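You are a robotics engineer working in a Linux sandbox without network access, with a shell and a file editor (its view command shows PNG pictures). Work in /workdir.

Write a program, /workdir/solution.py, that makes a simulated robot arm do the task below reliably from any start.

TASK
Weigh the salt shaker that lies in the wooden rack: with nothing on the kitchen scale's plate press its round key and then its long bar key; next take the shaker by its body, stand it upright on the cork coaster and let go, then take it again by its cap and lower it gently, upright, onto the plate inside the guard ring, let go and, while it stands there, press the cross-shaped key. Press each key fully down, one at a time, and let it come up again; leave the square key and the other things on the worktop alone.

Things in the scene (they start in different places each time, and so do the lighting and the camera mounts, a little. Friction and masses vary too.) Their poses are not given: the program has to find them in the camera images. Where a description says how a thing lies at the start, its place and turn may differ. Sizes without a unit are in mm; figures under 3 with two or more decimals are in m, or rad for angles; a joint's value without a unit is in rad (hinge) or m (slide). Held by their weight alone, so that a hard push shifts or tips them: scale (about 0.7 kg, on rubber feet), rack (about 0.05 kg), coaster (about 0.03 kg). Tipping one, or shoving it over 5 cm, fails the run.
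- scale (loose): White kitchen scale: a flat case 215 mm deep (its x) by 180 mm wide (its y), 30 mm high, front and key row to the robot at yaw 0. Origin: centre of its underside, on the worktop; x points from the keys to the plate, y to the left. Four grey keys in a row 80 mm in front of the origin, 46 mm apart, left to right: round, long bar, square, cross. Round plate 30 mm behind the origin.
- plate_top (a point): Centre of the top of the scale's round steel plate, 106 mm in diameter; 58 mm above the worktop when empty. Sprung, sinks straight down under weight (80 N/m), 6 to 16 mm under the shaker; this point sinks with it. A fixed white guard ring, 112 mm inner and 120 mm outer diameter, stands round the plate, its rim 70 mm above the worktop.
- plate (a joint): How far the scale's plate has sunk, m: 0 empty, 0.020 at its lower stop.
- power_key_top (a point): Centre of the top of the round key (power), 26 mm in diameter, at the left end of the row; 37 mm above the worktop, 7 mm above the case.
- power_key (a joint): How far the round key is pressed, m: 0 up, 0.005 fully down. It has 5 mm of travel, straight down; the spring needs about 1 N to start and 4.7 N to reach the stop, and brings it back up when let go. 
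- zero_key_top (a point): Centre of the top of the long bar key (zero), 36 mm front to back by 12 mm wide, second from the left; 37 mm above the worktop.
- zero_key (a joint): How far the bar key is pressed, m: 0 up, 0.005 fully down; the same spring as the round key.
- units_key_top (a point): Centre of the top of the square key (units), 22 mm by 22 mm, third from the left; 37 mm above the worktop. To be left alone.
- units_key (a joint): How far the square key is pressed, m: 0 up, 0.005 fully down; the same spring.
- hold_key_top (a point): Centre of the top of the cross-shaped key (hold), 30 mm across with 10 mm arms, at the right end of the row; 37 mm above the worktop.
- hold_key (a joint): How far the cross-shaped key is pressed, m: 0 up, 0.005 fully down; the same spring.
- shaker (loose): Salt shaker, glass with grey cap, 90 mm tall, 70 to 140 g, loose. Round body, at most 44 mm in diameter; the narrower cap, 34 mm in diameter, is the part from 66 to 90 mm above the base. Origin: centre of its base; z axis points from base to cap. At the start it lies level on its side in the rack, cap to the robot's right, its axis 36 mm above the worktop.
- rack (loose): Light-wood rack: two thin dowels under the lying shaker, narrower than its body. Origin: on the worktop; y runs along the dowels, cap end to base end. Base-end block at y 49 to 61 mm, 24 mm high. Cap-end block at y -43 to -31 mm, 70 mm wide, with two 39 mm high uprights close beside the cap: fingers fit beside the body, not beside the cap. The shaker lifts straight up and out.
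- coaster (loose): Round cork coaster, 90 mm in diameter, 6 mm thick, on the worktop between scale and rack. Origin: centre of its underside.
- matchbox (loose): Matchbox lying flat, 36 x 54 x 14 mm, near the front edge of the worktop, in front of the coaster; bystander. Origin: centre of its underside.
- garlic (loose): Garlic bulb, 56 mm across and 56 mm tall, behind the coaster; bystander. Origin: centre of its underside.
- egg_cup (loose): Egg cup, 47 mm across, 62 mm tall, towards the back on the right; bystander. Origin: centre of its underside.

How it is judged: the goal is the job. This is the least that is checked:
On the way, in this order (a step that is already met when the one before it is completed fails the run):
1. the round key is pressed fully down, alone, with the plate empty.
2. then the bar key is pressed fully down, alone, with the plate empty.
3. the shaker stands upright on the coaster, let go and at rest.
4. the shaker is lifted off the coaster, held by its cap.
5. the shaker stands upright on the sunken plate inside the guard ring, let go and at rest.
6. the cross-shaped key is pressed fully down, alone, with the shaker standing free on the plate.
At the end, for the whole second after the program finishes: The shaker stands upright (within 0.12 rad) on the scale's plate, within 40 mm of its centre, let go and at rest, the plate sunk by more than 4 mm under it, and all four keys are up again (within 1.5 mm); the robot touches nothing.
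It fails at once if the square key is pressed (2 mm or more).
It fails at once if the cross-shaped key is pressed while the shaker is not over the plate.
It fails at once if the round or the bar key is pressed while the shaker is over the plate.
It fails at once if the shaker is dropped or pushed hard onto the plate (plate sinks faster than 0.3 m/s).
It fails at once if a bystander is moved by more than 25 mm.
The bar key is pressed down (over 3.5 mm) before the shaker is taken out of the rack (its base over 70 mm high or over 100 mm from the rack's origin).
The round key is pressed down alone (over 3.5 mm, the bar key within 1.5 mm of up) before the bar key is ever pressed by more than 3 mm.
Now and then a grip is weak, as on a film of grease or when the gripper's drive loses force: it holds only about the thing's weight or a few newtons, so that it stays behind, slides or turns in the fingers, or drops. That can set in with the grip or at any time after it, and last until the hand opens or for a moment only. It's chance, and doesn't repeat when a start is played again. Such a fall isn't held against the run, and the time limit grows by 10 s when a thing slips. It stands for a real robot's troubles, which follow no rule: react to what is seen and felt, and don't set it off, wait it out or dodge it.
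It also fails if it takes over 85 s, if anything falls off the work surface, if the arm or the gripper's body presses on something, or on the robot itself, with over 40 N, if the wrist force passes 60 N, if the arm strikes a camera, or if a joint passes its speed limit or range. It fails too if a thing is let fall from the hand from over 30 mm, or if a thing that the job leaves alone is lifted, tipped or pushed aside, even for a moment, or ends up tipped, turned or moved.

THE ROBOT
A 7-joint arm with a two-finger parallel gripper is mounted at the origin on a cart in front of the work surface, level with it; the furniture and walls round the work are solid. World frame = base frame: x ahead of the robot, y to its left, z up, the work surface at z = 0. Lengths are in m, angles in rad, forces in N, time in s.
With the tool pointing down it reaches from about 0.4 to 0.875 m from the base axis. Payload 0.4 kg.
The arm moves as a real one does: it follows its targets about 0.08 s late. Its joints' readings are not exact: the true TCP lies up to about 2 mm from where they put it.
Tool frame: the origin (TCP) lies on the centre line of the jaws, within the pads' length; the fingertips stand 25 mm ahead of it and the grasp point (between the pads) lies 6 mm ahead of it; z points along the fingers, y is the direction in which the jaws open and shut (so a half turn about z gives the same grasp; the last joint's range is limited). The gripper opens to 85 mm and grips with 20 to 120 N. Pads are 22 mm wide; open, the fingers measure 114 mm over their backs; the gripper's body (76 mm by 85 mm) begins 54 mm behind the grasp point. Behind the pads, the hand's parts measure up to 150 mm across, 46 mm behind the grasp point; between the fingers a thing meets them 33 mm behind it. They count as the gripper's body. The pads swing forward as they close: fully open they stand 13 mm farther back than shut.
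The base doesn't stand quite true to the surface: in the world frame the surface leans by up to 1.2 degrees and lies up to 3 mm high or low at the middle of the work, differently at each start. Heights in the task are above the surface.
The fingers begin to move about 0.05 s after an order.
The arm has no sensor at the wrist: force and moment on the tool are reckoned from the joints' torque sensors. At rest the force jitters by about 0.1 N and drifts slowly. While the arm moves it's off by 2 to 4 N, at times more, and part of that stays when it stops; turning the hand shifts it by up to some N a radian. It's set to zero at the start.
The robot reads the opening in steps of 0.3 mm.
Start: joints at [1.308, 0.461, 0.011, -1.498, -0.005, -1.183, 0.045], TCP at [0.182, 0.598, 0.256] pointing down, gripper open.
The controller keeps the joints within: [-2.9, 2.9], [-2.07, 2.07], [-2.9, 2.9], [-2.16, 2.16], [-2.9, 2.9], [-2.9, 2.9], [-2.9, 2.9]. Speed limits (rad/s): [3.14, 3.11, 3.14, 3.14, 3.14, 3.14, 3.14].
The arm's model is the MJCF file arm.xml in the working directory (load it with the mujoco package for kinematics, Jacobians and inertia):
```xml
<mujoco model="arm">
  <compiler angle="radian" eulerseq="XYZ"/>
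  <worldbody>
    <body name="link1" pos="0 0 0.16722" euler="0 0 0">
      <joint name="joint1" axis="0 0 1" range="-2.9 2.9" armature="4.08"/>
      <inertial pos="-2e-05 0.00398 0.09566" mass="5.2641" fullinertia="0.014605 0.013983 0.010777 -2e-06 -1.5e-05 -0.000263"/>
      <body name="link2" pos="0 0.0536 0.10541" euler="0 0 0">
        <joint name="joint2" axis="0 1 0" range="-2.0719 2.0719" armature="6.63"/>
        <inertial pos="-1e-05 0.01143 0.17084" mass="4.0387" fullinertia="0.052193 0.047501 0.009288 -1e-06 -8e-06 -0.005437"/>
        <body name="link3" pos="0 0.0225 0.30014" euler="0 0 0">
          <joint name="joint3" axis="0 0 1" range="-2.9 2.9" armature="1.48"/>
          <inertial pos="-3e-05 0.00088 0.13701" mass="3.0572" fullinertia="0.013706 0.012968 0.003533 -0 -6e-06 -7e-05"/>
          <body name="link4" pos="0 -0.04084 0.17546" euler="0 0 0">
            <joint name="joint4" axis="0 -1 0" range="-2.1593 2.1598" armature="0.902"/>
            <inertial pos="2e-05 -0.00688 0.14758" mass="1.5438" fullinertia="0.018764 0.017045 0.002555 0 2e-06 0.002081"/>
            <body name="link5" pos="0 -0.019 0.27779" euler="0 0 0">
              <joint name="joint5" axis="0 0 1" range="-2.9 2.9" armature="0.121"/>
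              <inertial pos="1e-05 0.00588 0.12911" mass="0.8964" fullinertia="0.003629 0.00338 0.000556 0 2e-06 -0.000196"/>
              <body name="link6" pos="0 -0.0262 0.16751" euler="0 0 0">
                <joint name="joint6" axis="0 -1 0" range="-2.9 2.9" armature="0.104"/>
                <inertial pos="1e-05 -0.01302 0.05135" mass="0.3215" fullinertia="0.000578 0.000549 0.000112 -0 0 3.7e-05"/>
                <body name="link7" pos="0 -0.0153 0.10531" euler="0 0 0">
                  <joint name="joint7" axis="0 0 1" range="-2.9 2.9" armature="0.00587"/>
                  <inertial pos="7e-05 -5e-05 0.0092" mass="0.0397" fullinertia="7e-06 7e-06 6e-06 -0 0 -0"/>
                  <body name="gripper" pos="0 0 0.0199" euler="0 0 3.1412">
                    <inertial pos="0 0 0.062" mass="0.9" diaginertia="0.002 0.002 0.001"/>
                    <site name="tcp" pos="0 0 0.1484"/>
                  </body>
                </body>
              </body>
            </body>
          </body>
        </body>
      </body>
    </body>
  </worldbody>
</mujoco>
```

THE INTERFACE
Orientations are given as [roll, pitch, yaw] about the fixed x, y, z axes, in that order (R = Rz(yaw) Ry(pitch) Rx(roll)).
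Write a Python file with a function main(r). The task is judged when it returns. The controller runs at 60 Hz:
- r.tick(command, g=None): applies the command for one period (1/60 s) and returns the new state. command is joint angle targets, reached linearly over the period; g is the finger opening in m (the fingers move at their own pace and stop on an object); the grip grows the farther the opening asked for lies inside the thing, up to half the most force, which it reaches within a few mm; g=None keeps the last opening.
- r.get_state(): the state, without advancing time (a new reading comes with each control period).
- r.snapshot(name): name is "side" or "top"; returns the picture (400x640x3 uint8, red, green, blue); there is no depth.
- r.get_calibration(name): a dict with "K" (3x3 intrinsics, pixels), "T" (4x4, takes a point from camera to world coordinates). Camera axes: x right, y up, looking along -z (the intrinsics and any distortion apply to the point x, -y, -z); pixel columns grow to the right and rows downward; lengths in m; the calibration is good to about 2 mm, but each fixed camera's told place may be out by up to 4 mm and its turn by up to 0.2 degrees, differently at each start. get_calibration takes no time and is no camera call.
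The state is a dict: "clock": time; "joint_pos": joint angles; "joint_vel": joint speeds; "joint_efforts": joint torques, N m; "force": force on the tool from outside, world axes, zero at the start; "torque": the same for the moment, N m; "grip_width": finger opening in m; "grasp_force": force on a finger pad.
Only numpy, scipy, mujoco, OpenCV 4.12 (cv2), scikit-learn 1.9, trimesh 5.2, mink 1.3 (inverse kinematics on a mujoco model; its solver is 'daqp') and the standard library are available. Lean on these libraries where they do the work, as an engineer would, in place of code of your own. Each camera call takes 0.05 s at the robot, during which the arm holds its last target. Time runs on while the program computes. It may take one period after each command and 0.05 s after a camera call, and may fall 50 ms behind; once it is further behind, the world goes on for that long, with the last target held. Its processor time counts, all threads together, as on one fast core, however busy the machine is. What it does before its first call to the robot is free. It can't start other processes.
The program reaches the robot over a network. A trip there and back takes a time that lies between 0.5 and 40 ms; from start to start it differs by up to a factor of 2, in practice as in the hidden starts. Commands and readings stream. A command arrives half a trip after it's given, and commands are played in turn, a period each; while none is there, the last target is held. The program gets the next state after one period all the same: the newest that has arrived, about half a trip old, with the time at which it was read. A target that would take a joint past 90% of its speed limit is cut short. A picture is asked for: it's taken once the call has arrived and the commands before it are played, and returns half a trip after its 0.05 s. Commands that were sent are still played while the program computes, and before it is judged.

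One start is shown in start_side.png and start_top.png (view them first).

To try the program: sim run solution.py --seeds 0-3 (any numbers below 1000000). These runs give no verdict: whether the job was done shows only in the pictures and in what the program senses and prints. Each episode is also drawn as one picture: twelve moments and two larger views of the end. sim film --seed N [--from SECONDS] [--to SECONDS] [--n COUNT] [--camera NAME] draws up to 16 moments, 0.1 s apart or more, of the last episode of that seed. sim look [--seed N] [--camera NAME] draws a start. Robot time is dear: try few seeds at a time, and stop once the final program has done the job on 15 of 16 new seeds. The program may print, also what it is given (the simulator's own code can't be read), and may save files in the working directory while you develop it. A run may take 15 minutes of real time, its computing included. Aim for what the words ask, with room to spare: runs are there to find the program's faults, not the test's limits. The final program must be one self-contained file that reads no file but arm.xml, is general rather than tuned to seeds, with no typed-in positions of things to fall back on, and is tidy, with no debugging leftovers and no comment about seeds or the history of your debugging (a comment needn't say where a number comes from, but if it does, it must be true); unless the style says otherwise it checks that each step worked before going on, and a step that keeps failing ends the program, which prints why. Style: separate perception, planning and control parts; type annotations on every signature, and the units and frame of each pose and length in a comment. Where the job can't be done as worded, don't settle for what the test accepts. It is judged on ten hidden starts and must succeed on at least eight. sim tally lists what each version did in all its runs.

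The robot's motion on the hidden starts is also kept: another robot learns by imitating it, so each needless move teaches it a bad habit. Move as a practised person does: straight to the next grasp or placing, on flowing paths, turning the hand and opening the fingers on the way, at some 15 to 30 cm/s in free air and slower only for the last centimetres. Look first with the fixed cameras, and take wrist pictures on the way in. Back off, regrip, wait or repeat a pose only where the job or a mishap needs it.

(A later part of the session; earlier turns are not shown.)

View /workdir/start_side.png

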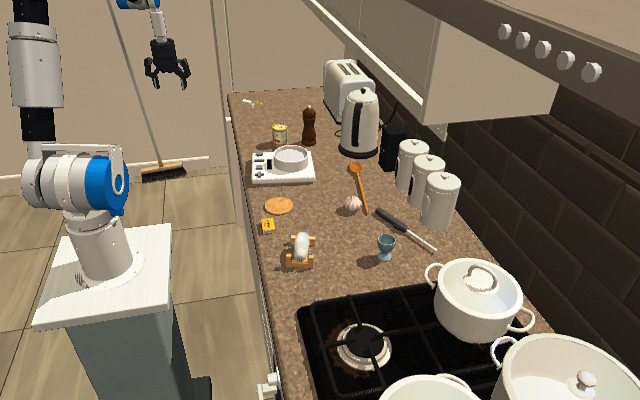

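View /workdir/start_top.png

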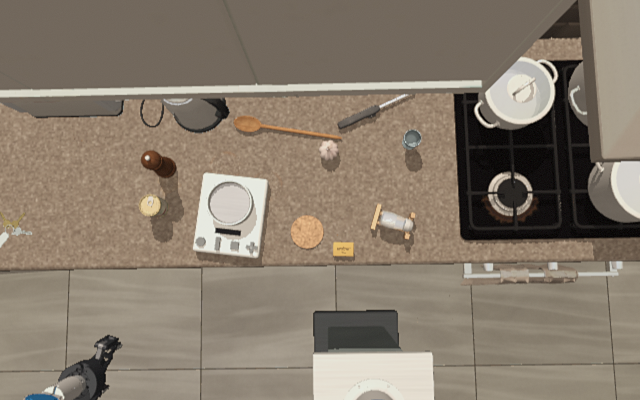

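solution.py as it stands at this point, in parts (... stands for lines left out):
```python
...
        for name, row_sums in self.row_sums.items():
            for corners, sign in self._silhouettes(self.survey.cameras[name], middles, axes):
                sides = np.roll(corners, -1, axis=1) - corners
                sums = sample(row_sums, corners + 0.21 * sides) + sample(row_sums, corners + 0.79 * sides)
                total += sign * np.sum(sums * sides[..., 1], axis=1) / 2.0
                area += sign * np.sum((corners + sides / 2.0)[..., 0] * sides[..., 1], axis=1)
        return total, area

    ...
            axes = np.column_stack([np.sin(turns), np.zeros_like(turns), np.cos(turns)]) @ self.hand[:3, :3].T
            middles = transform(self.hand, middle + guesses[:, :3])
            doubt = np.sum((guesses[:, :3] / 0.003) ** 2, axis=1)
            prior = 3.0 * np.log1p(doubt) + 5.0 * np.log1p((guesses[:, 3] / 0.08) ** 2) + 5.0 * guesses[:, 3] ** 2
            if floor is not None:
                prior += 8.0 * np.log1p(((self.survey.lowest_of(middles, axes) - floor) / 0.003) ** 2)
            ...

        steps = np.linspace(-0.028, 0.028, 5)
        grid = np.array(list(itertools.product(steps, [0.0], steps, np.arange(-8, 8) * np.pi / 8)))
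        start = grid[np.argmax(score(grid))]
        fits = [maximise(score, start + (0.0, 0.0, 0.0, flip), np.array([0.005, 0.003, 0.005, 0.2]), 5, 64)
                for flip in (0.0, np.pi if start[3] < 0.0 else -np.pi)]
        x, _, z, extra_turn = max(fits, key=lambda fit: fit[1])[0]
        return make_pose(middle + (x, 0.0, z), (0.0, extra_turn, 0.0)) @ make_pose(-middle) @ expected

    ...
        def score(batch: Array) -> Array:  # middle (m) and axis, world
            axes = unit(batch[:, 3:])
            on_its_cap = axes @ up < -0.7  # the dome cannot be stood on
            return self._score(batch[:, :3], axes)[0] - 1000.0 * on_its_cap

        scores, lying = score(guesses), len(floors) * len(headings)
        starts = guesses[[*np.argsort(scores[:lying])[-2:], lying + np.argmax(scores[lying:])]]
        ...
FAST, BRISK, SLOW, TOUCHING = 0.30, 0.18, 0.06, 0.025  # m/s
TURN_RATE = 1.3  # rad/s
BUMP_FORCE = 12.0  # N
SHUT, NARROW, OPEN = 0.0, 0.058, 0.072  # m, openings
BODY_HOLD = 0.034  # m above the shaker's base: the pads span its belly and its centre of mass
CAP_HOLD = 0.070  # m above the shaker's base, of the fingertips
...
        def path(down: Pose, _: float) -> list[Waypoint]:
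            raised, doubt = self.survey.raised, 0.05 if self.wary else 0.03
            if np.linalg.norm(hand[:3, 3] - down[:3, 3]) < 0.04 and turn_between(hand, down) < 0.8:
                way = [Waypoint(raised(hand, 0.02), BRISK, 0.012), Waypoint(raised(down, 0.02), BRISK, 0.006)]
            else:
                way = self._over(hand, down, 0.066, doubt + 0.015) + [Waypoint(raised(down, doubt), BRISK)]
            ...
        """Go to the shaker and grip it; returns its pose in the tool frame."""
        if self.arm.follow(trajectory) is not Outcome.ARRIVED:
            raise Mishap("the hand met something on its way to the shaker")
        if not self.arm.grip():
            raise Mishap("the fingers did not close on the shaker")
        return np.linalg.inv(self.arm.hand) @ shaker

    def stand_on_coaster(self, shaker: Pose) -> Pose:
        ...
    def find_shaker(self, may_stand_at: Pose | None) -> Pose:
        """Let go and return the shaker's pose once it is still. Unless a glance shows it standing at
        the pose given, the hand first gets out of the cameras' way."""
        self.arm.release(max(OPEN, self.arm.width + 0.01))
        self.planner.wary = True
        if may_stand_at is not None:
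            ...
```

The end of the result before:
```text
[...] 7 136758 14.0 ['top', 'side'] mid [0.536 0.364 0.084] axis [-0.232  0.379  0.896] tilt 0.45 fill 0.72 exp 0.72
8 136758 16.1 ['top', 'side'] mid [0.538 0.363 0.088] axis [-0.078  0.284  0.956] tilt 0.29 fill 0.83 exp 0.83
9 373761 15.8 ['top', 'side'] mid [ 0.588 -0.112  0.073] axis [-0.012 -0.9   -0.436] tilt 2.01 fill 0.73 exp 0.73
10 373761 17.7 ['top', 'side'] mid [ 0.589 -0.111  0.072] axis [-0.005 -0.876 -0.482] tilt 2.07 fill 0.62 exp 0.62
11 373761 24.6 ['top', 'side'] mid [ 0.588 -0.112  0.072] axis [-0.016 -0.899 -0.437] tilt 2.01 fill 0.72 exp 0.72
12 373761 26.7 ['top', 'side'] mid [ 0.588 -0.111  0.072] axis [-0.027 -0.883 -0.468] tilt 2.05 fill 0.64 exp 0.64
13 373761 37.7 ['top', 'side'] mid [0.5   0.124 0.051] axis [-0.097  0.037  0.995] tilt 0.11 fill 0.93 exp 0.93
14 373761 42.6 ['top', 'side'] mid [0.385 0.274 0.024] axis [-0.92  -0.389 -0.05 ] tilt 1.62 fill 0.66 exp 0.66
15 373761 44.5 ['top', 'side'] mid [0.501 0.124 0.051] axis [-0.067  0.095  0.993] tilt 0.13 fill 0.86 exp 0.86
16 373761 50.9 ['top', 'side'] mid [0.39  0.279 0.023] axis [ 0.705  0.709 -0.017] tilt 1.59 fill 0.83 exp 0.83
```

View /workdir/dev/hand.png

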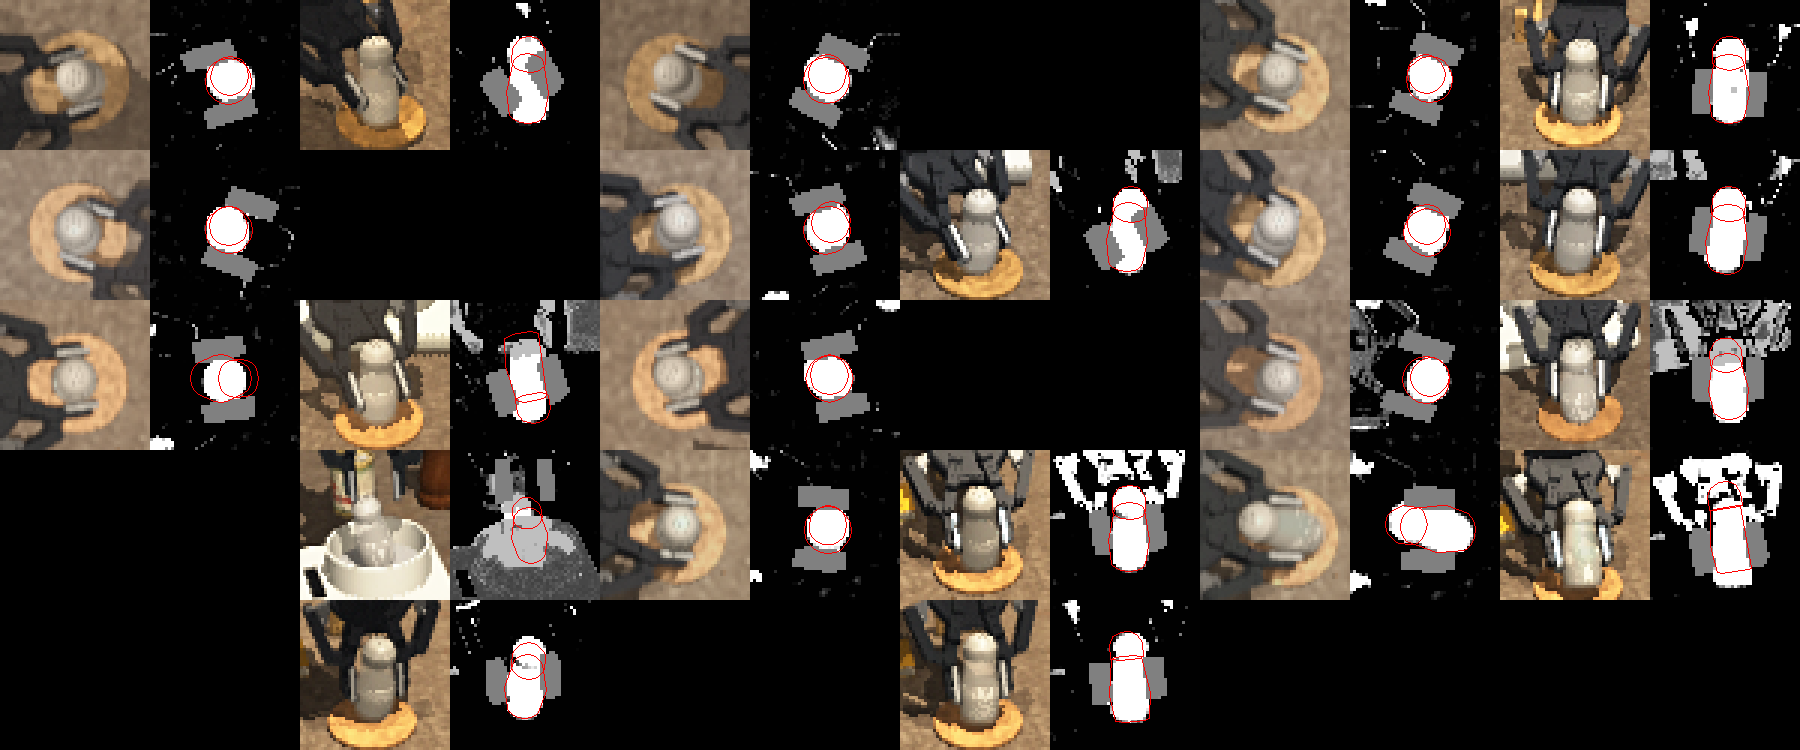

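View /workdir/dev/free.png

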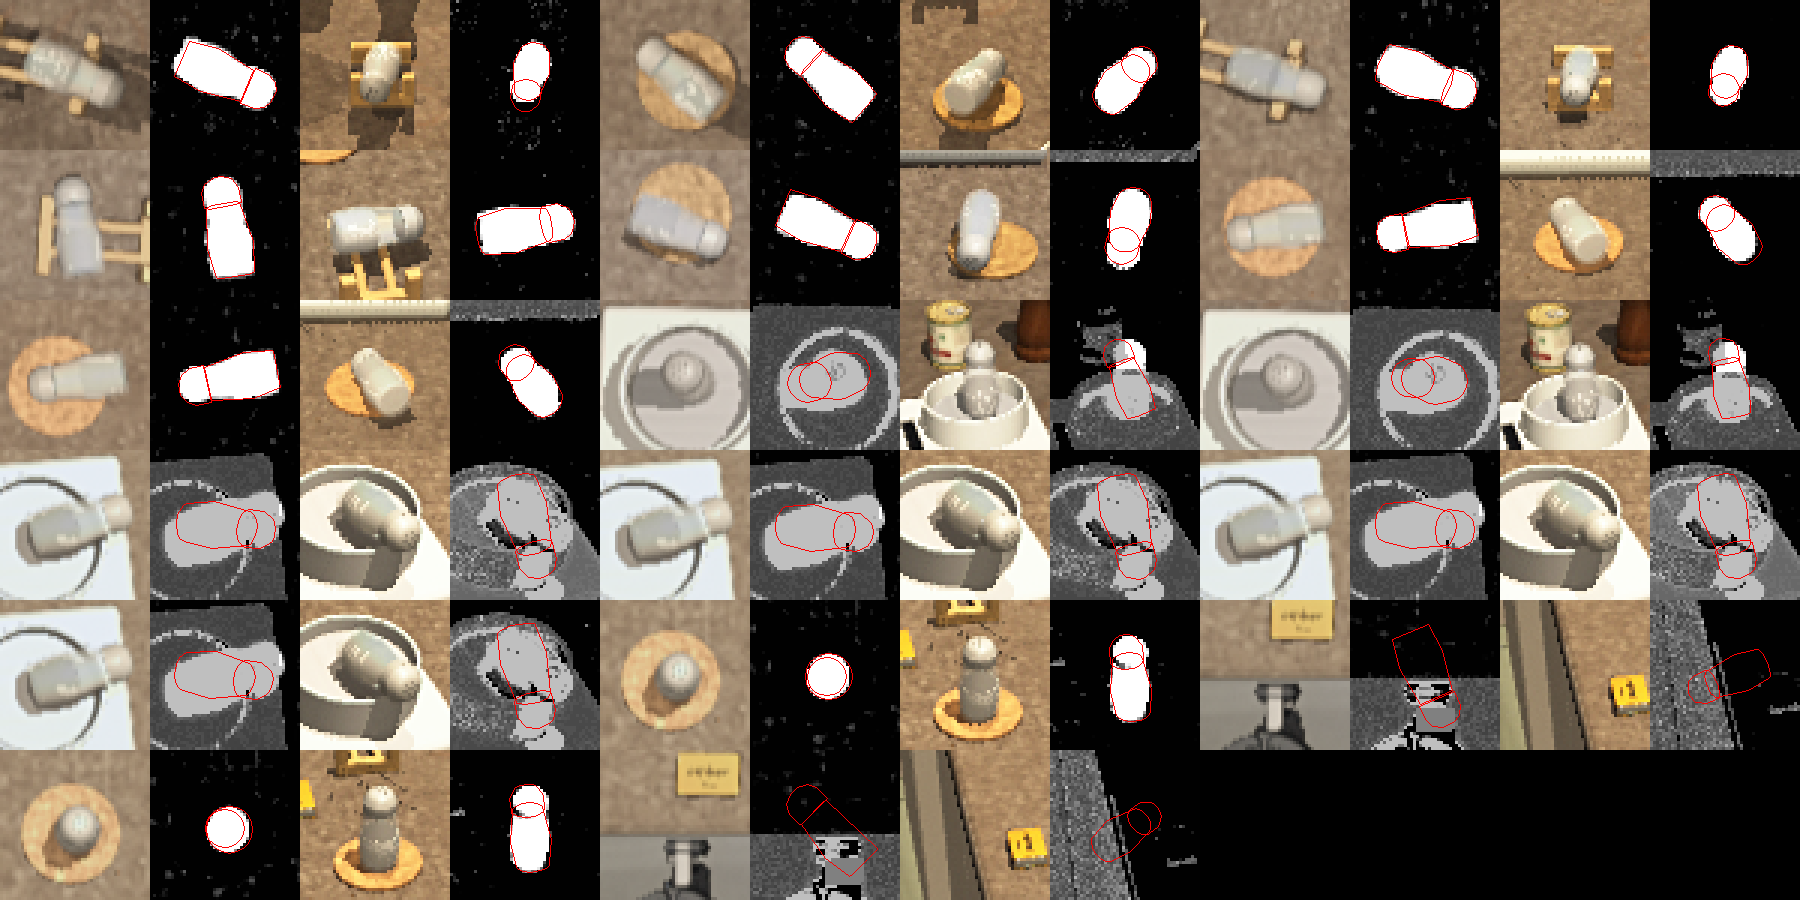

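```bash
cd /workdir; python - <<'E'
s=open('solution.py').read()
def rep(a,b,n=1):
    global s
    assert s.count(a)>=1,a
    s=s.replace(a,b)
rep('''                sums = sample(row_sums, corners + 0.21 * sides) + sample(row_sums, corners + 0.79 * sides)
                total += sign * np.sum(sums * sides[..., 1], axis=1) / 2.0
''','''                for share in (0.21, 0.79):
                    rim = corners + share * sides
                    centre_line = np.stack(np.broadcast_arrays(corners[..., :1].mean(axis=1), rim[..., 1]), axis=-1)
                    sums = sample(row_sums, rim) - sample(row_sums, centre_line)
                    total += sign * np.sum(sums * sides[..., 1], axis=1) / 2.0
''')
rep('''            return self._score(batch[:, :3], axes)[0] - 1000.0 * on_its_cap
''','''            spine = batch[:, None, :3] + (PROFILE_HEIGHTS - SHAKER_MIDDLE)[:, None] * axes[:, None]
            undersides = self.survey.height_of(spine) - PROFILE_RADII * np.linalg.norm(np.cross(axes, up), axis=1)[:, None]
            sunk = np.maximum(np.max(heights.under(spine) - undersides, axis=1) - 0.005, 0.0)  # m, into what bears it
            return self._score(batch[:, :3], axes)[0] - 1000.0 * on_its_cap - 8000.0 * sunk
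''')
rep('''        start = grid[np.argmax(score(grid))]
        fits = [maximise(score, start + (0.0, 0.0, 0.0, flip), np.array([0.005, 0.003, 0.005, 0.2]), 5, 64)
                for flip in (0.0, np.pi if start[3] < 0.0 else -np.pi)]
''','''        fits = [maximise(score, start, np.array([0.005, 0.003, 0.005, 0.15]), 5, 64)
                for start in (np.zeros(4), grid[np.argmax(score(grid))])]
''')
rep("+ 5.0 * guesses[:, 3] ** 2","+ 10.0 * guesses[:, 3] ** 2")
rep('''Waypoint(raised(hand, 0.02), BRISK, 0.012), Waypoint(raised(down, 0.02), BRISK, 0.006)]''','''Waypoint(raised(hand, 0.03), BRISK, 0.012), Waypoint(raised(down, 0.035), BRISK, 0.006)]''')
rep("self.arm.release(max(OPEN, self.arm.width + 0.01))","self.arm.release(OPEN if self.arm.width < Arm.MOST_HELD or self.arm.opening > Arm.SQUEEZE else WIDE)")
rep("SHUT, NARROW, OPEN = 0.0, 0.058, 0.072","SHUT, NARROW, OPEN, WIDE = 0.0, 0.058, 0.072, 0.085")
rep("self.arm.release(OPEN if self.arm.width < Arm.MOST_HELD or self.arm.opening > Arm.SQUEEZE else WIDE)","self.arm.release(OPEN)")
rep('''        if not self.arm.grip():
''','''        if not self.arm.grip():
            self.arm.release(WIDE)
''')
rep("        self.arm.release(OPEN)\n        self.planner.wary","        if self.arm.opening == Arm.SQUEEZE:\n            self.arm.release(OPEN)\n        self.planner.wary")
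open('solution.py','w').write(s)
E
python dev/replay.py hand dev/log/r*.pkl dev/log/old/r9217[4-9]*.pkl; python dev/replay.py free dev/log/r*.pkl dev/log/old/r92178* dev/log/old/r92180*
```

View /workdir/dev/hand.png

View /workdir/dev/free.png

```text
0 511483 16.1 ['top', 'side'] mid [0.556 0.091 0.056] axis [-0.029  0.098  0.995] tilt 0.10 fill 0.70 exp 0.62
1 511483 27.6 ['top'] mid [0.559 0.087 0.055] axis [0.015 0.023 1.   ] tilt 0.02 fill 0.85 exp 0.84
2 672841 15.7 ['top', 'side'] mid [0.533 0.136 0.054] axis [-0.004 -0.03   1.   ] tilt 0.02 fill 0.81 exp 0.78
3 680094 15.7 ['top'] mid [0.533 0.137 0.051] axis [-0.002  0.001  1.   ] tilt 0.01 fill 0.84 exp 0.47
4 875597 9.4 ['top', 'side'] mid [0.576 0.099 0.053] axis [ 0.007 -0.011  1.   ] tilt 0.01 fill 0.70 exp 0.64
5 875597 20.0 ['top', 'side'] mid [0.577 0.095 0.053] axis [-0.003 -0.021  1.   ] tilt 0.02 fill 0.82 exp 0.81
6 935561 9.3 ['top', 'side'] mid [0.525 0.13  0.052] axis [-0.     0.012  1.   ] tilt 0.00 fill 0.73 exp 0.66
7 935561 25.6 ['top'] mid [0.524 0.129 0.051] axis [-0.003  0.024  1.   ] tilt 0.01 fill 0.83 exp 0.81
8 136758 8.8 ['top', 'side'] mid [0.509 0.164 0.051] axis [-0.01 -0.01  1.  ] tilt 0.02 fill 0.80 exp 0.69
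9 136758 12.6 ['side'] mid [0.542 0.393 0.05 ] axis [-0.029 -0.079  0.996] tilt 0.09 fill 0.32 exp 0.15
10 373761 10.1 ['top', 'side'] mid [0.501 0.129 0.051] axis [ 0.003 -0.017  1.   ] tilt 0.01 fill 0.77 exp 0.75
11 373761 34.1 ['top', 'side'] mid [0.503 0.138 0.052] axis [0.006 0.549 0.836] tilt 0.59 fill 0.85 exp 0.86
12 373761 35.2 ['side'] mid [0.506 0.14  0.051] axis [ 0.003 -0.073  0.997] tilt 0.06 fill 0.74 exp 0.69
13 373761 36.0 ['side'] mid [0.502 0.139 0.052] axis [0.004 0.041 0.999] tilt 0.05 fill 0.86 exp 0.85
14 444721 10.1 ['top', 'side'] mid [0.497 0.11  0.048] axis [-0.008 -0.023  1.   ] tilt 0.01 fill 0.79 exp 0.68
15 446806 8.8 ['top', 'side'] mid [0.558 0.112 0.054] axis [ 0.004 -0.019  1.   ] tilt 0.02 fill 0.78 exp 0.76
16 460962 9.3 ['top', 'side'] mid [0.529 0.119 0.052] axis [-0.008 -0.038  0.999] tilt 0.03 fill 0.73 exp 0.72
17 460962 10.0 ['top', 'side'] mid [0.529 0.117 0.052] axis [-0.001 -0.017  1.   ] tilt 0.01 fill 0.75 exp 0.75
18 460962 10.9 ['top', 'side'] mid [0.527 0.116 0.053] axis [ 0.009 -0.004  1.   ] tilt 0.01 fill 0.69 exp 0.68
19 599411 9.1 ['top', 'side'] mid [0.515 0.058 0.055] axis [0.006 0.009 1.   ] tilt 0.01 fill 0.75 exp 0.75
20 602804 10.2 ['top', 'side'] mid [0.522 0.099 0.055] axis [-0.008 -0.041  0.999] tilt 0.02 fill 0.71 exp 0.64
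21 605569 9.1 ['top', 'side'] mid [0.543 0.141 0.054] axis [ 0.002 -0.035  0.999] tilt 0.02 fill 0.70 exp 0.68
22 608455 9.0 ['top', 'side'] mid [0.587 0.129 0.052] axis [ 0.002 -0.014  1.   ] tilt 0.01 fill 0.76 exp 0.70
23 648686 10.2 ['top', 'side'] mid [0.515 0.106 0.056] axis [-0.002 -0.04   0.999] tilt 0.04 fill 0.83 exp 0.81
24 693039 10.2 ['top', 'side'] mid [0.546 0.115 0.054] axis [ 0.    -0.023  1.   ] tilt 0.02 fill 0.81 exp 0.75
25 871460 15.9 ['top', 'side'] mid [0.544 0.123 0.052] axis [-0.023  0.057  0.998] tilt 0.05 fill 0.68 exp 0.41
26 873612 15.6 ['top', 'side'] mid [0.578 0.065 0.053] axis [ 0.007 -0.006  1.   ] tilt 0.01 fill 0.76 exp 0.73
27 876567 15.7 ['top', 'side'] mid [0.561 0.114 0.053] axis [0.003 0.017 1.   ] tilt 0.02 fill 0.81 exp 0.67
0 511483 10.7 ['top', 'side'] mid [0.574 0.294 0.039] axis [-0.377 -0.922 -0.085] tilt 1.67 fill 0.94 exp 0.94
1 511483 22.3 ['top', 'side'] mid [0.56  0.096 0.029] axis [ 0.632  0.768 -0.104] tilt 1.67 fill 0.90 exp 0.90
2 672841 10.4 ['top', 'side'] mid [0.53  0.298 0.039] axis [-0.32  -0.948 -0.003] tilt 1.57 fill 0.92 exp 0.92
3 680094 9.8 ['top', 'side'] mid [ 0.548 -0.051  0.036] axis [ 0.99   0.096 -0.099] tilt 1.67 fill 0.92 exp 0.92
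4 875597 14.5 ['top', 'side'] mid [0.56  0.099 0.029] axis [-0.375 -0.926 -0.038] tilt 1.61 fill 0.97 exp 0.97
5 935561 14.6 ['top', 'side'] mid [0.521 0.122 0.027] axis [-0.224  0.974 -0.038] tilt 1.60 fill 0.89 exp 0.89
6 935561 20.5 ['top', 'side'] mid [0.529 0.107 0.027] axis [-0.217  0.975 -0.046] tilt 1.60 fill 0.91 exp 0.91
7 136758 14.0 ['top', 'side'] mid [0.537 0.357 0.088] axis [0.077 0.117 0.99 ] tilt 0.13 fill 0.53 exp 0.53
8 136758 16.1 ['top', 'side'] mid [0.539 0.372 0.081] axis [0.21  0.747 0.631] tilt 0.88 fill 0.41 exp 0.41
9 373761 15.8 ['top', 'side'] mid [ 0.587 -0.097  0.081] axis [ 0.38  -0.914  0.14 ] tilt 1.42 fill 0.44 exp 0.44
10 373761 17.7 ['top', 'side'] mid [ 0.584 -0.1    0.084] axis [-0.333  0.927 -0.172] tilt 1.75 fill 0.45 exp 0.45
11 373761 24.6 ['top', 'side'] mid [ 0.584 -0.1    0.085] axis [-0.338  0.931 -0.138] tilt 1.72 fill 0.46 exp 0.46
12 373761 26.7 ['top', 'side'] mid [ 0.584 -0.1    0.084] axis [-0.33   0.927 -0.177] tilt 1.76 fill 0.45 exp 0.45
13 373761 37.7 ['top', 'side'] mid [0.501 0.123 0.049] axis [-0.027 -0.025  0.999] tilt 0.04 fill 0.81 exp 0.81
14 373761 42.6 ['top', 'side'] mid [0.501 0.123 0.05 ] axis [-0.019 -0.021  1.   ] tilt 0.03 fill 0.82 exp 0.82
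15 373761 44.5 ['top', 'side'] mid [0.501 0.123 0.05 ] axis [-0.014 -0.021  1.   ] tilt 0.02 fill 0.82 exp 0.82
16 373761 50.9 ['top', 'side'] mid [0.501 0.124 0.051] axis [-0.016 -0.022  1.   ] tilt 0.02 fill 0.82 exp 0.82
17 871460 11.2 ['top', 'side'] mid [0.573 0.185 0.02 ] axis [ 0.417 -0.908 -0.034] tilt 1.62 fill 0.99 exp 0.99
18 873612 10.5 ['top', 'side'] mid [ 0.471 -0.027  0.027] axis [-0.089 -0.987 -0.134] tilt 1.71 fill 0.91 exp 0.91
19 876567 11.0 ['top', 'side'] mid [0.566 0.175 0.021] axis [-0.109 -0.994 -0.029] tilt 1.60 fill 0.94 exp 0.94
20 006781 10.5 ['top', 'side'] mid [0.486 0.315 0.03 ] axis [-0.38  -0.915 -0.137] tilt 1.72 fill 0.93 exp 0.93
21 042766 10.8 ['top', 'side'] mid [0.574 0.294 0.039] axis [-0.379 -0.922 -0.082] tilt 1.66 fill 0.94 exp 0.94
22 042766 14.3 ['top', 'side'] mid [0.576 0.294 0.038] axis [-0.29  -0.955  0.052] tilt 1.53 fill 0.93 exp 0.93
23 042766 18.1 ['top', 'side'] mid [0.637 0.277 0.04 ] axis [ 0.274  0.877 -0.395] tilt 1.97 fill 0.50 exp 0.50
24 042766 19.2 ['top', 'side'] mid [0.624 0.221 0.018] axis [ 0.352  0.922 -0.162] tilt 1.72 fill 0.65 exp 0.65
25 042766 20.1 ['top', 'side'] mid [0.615 0.197 0.017] axis [ 0.326  0.939 -0.113] tilt 1.67 fill 0.64 exp 0.64
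26 042766 22.0 ['top', 'side'] mid [0.597 0.171 0.023] axis [ 0.625  0.777 -0.078] tilt 1.64 fill 0.96 exp 0.96
27 050650 10.1 ['top', 'side'] mid [ 0.588 -0.094  0.042] axis [ 0.162 -0.926 -0.34 ] tilt 1.92 fill 0.91 exp 0.91
28 050650 19.7 ['top', 'side'] mid [0.575 0.122 0.053] axis [-0.019  0.01   1.   ] tilt 0.02 fill 0.78 exp 0.78
```

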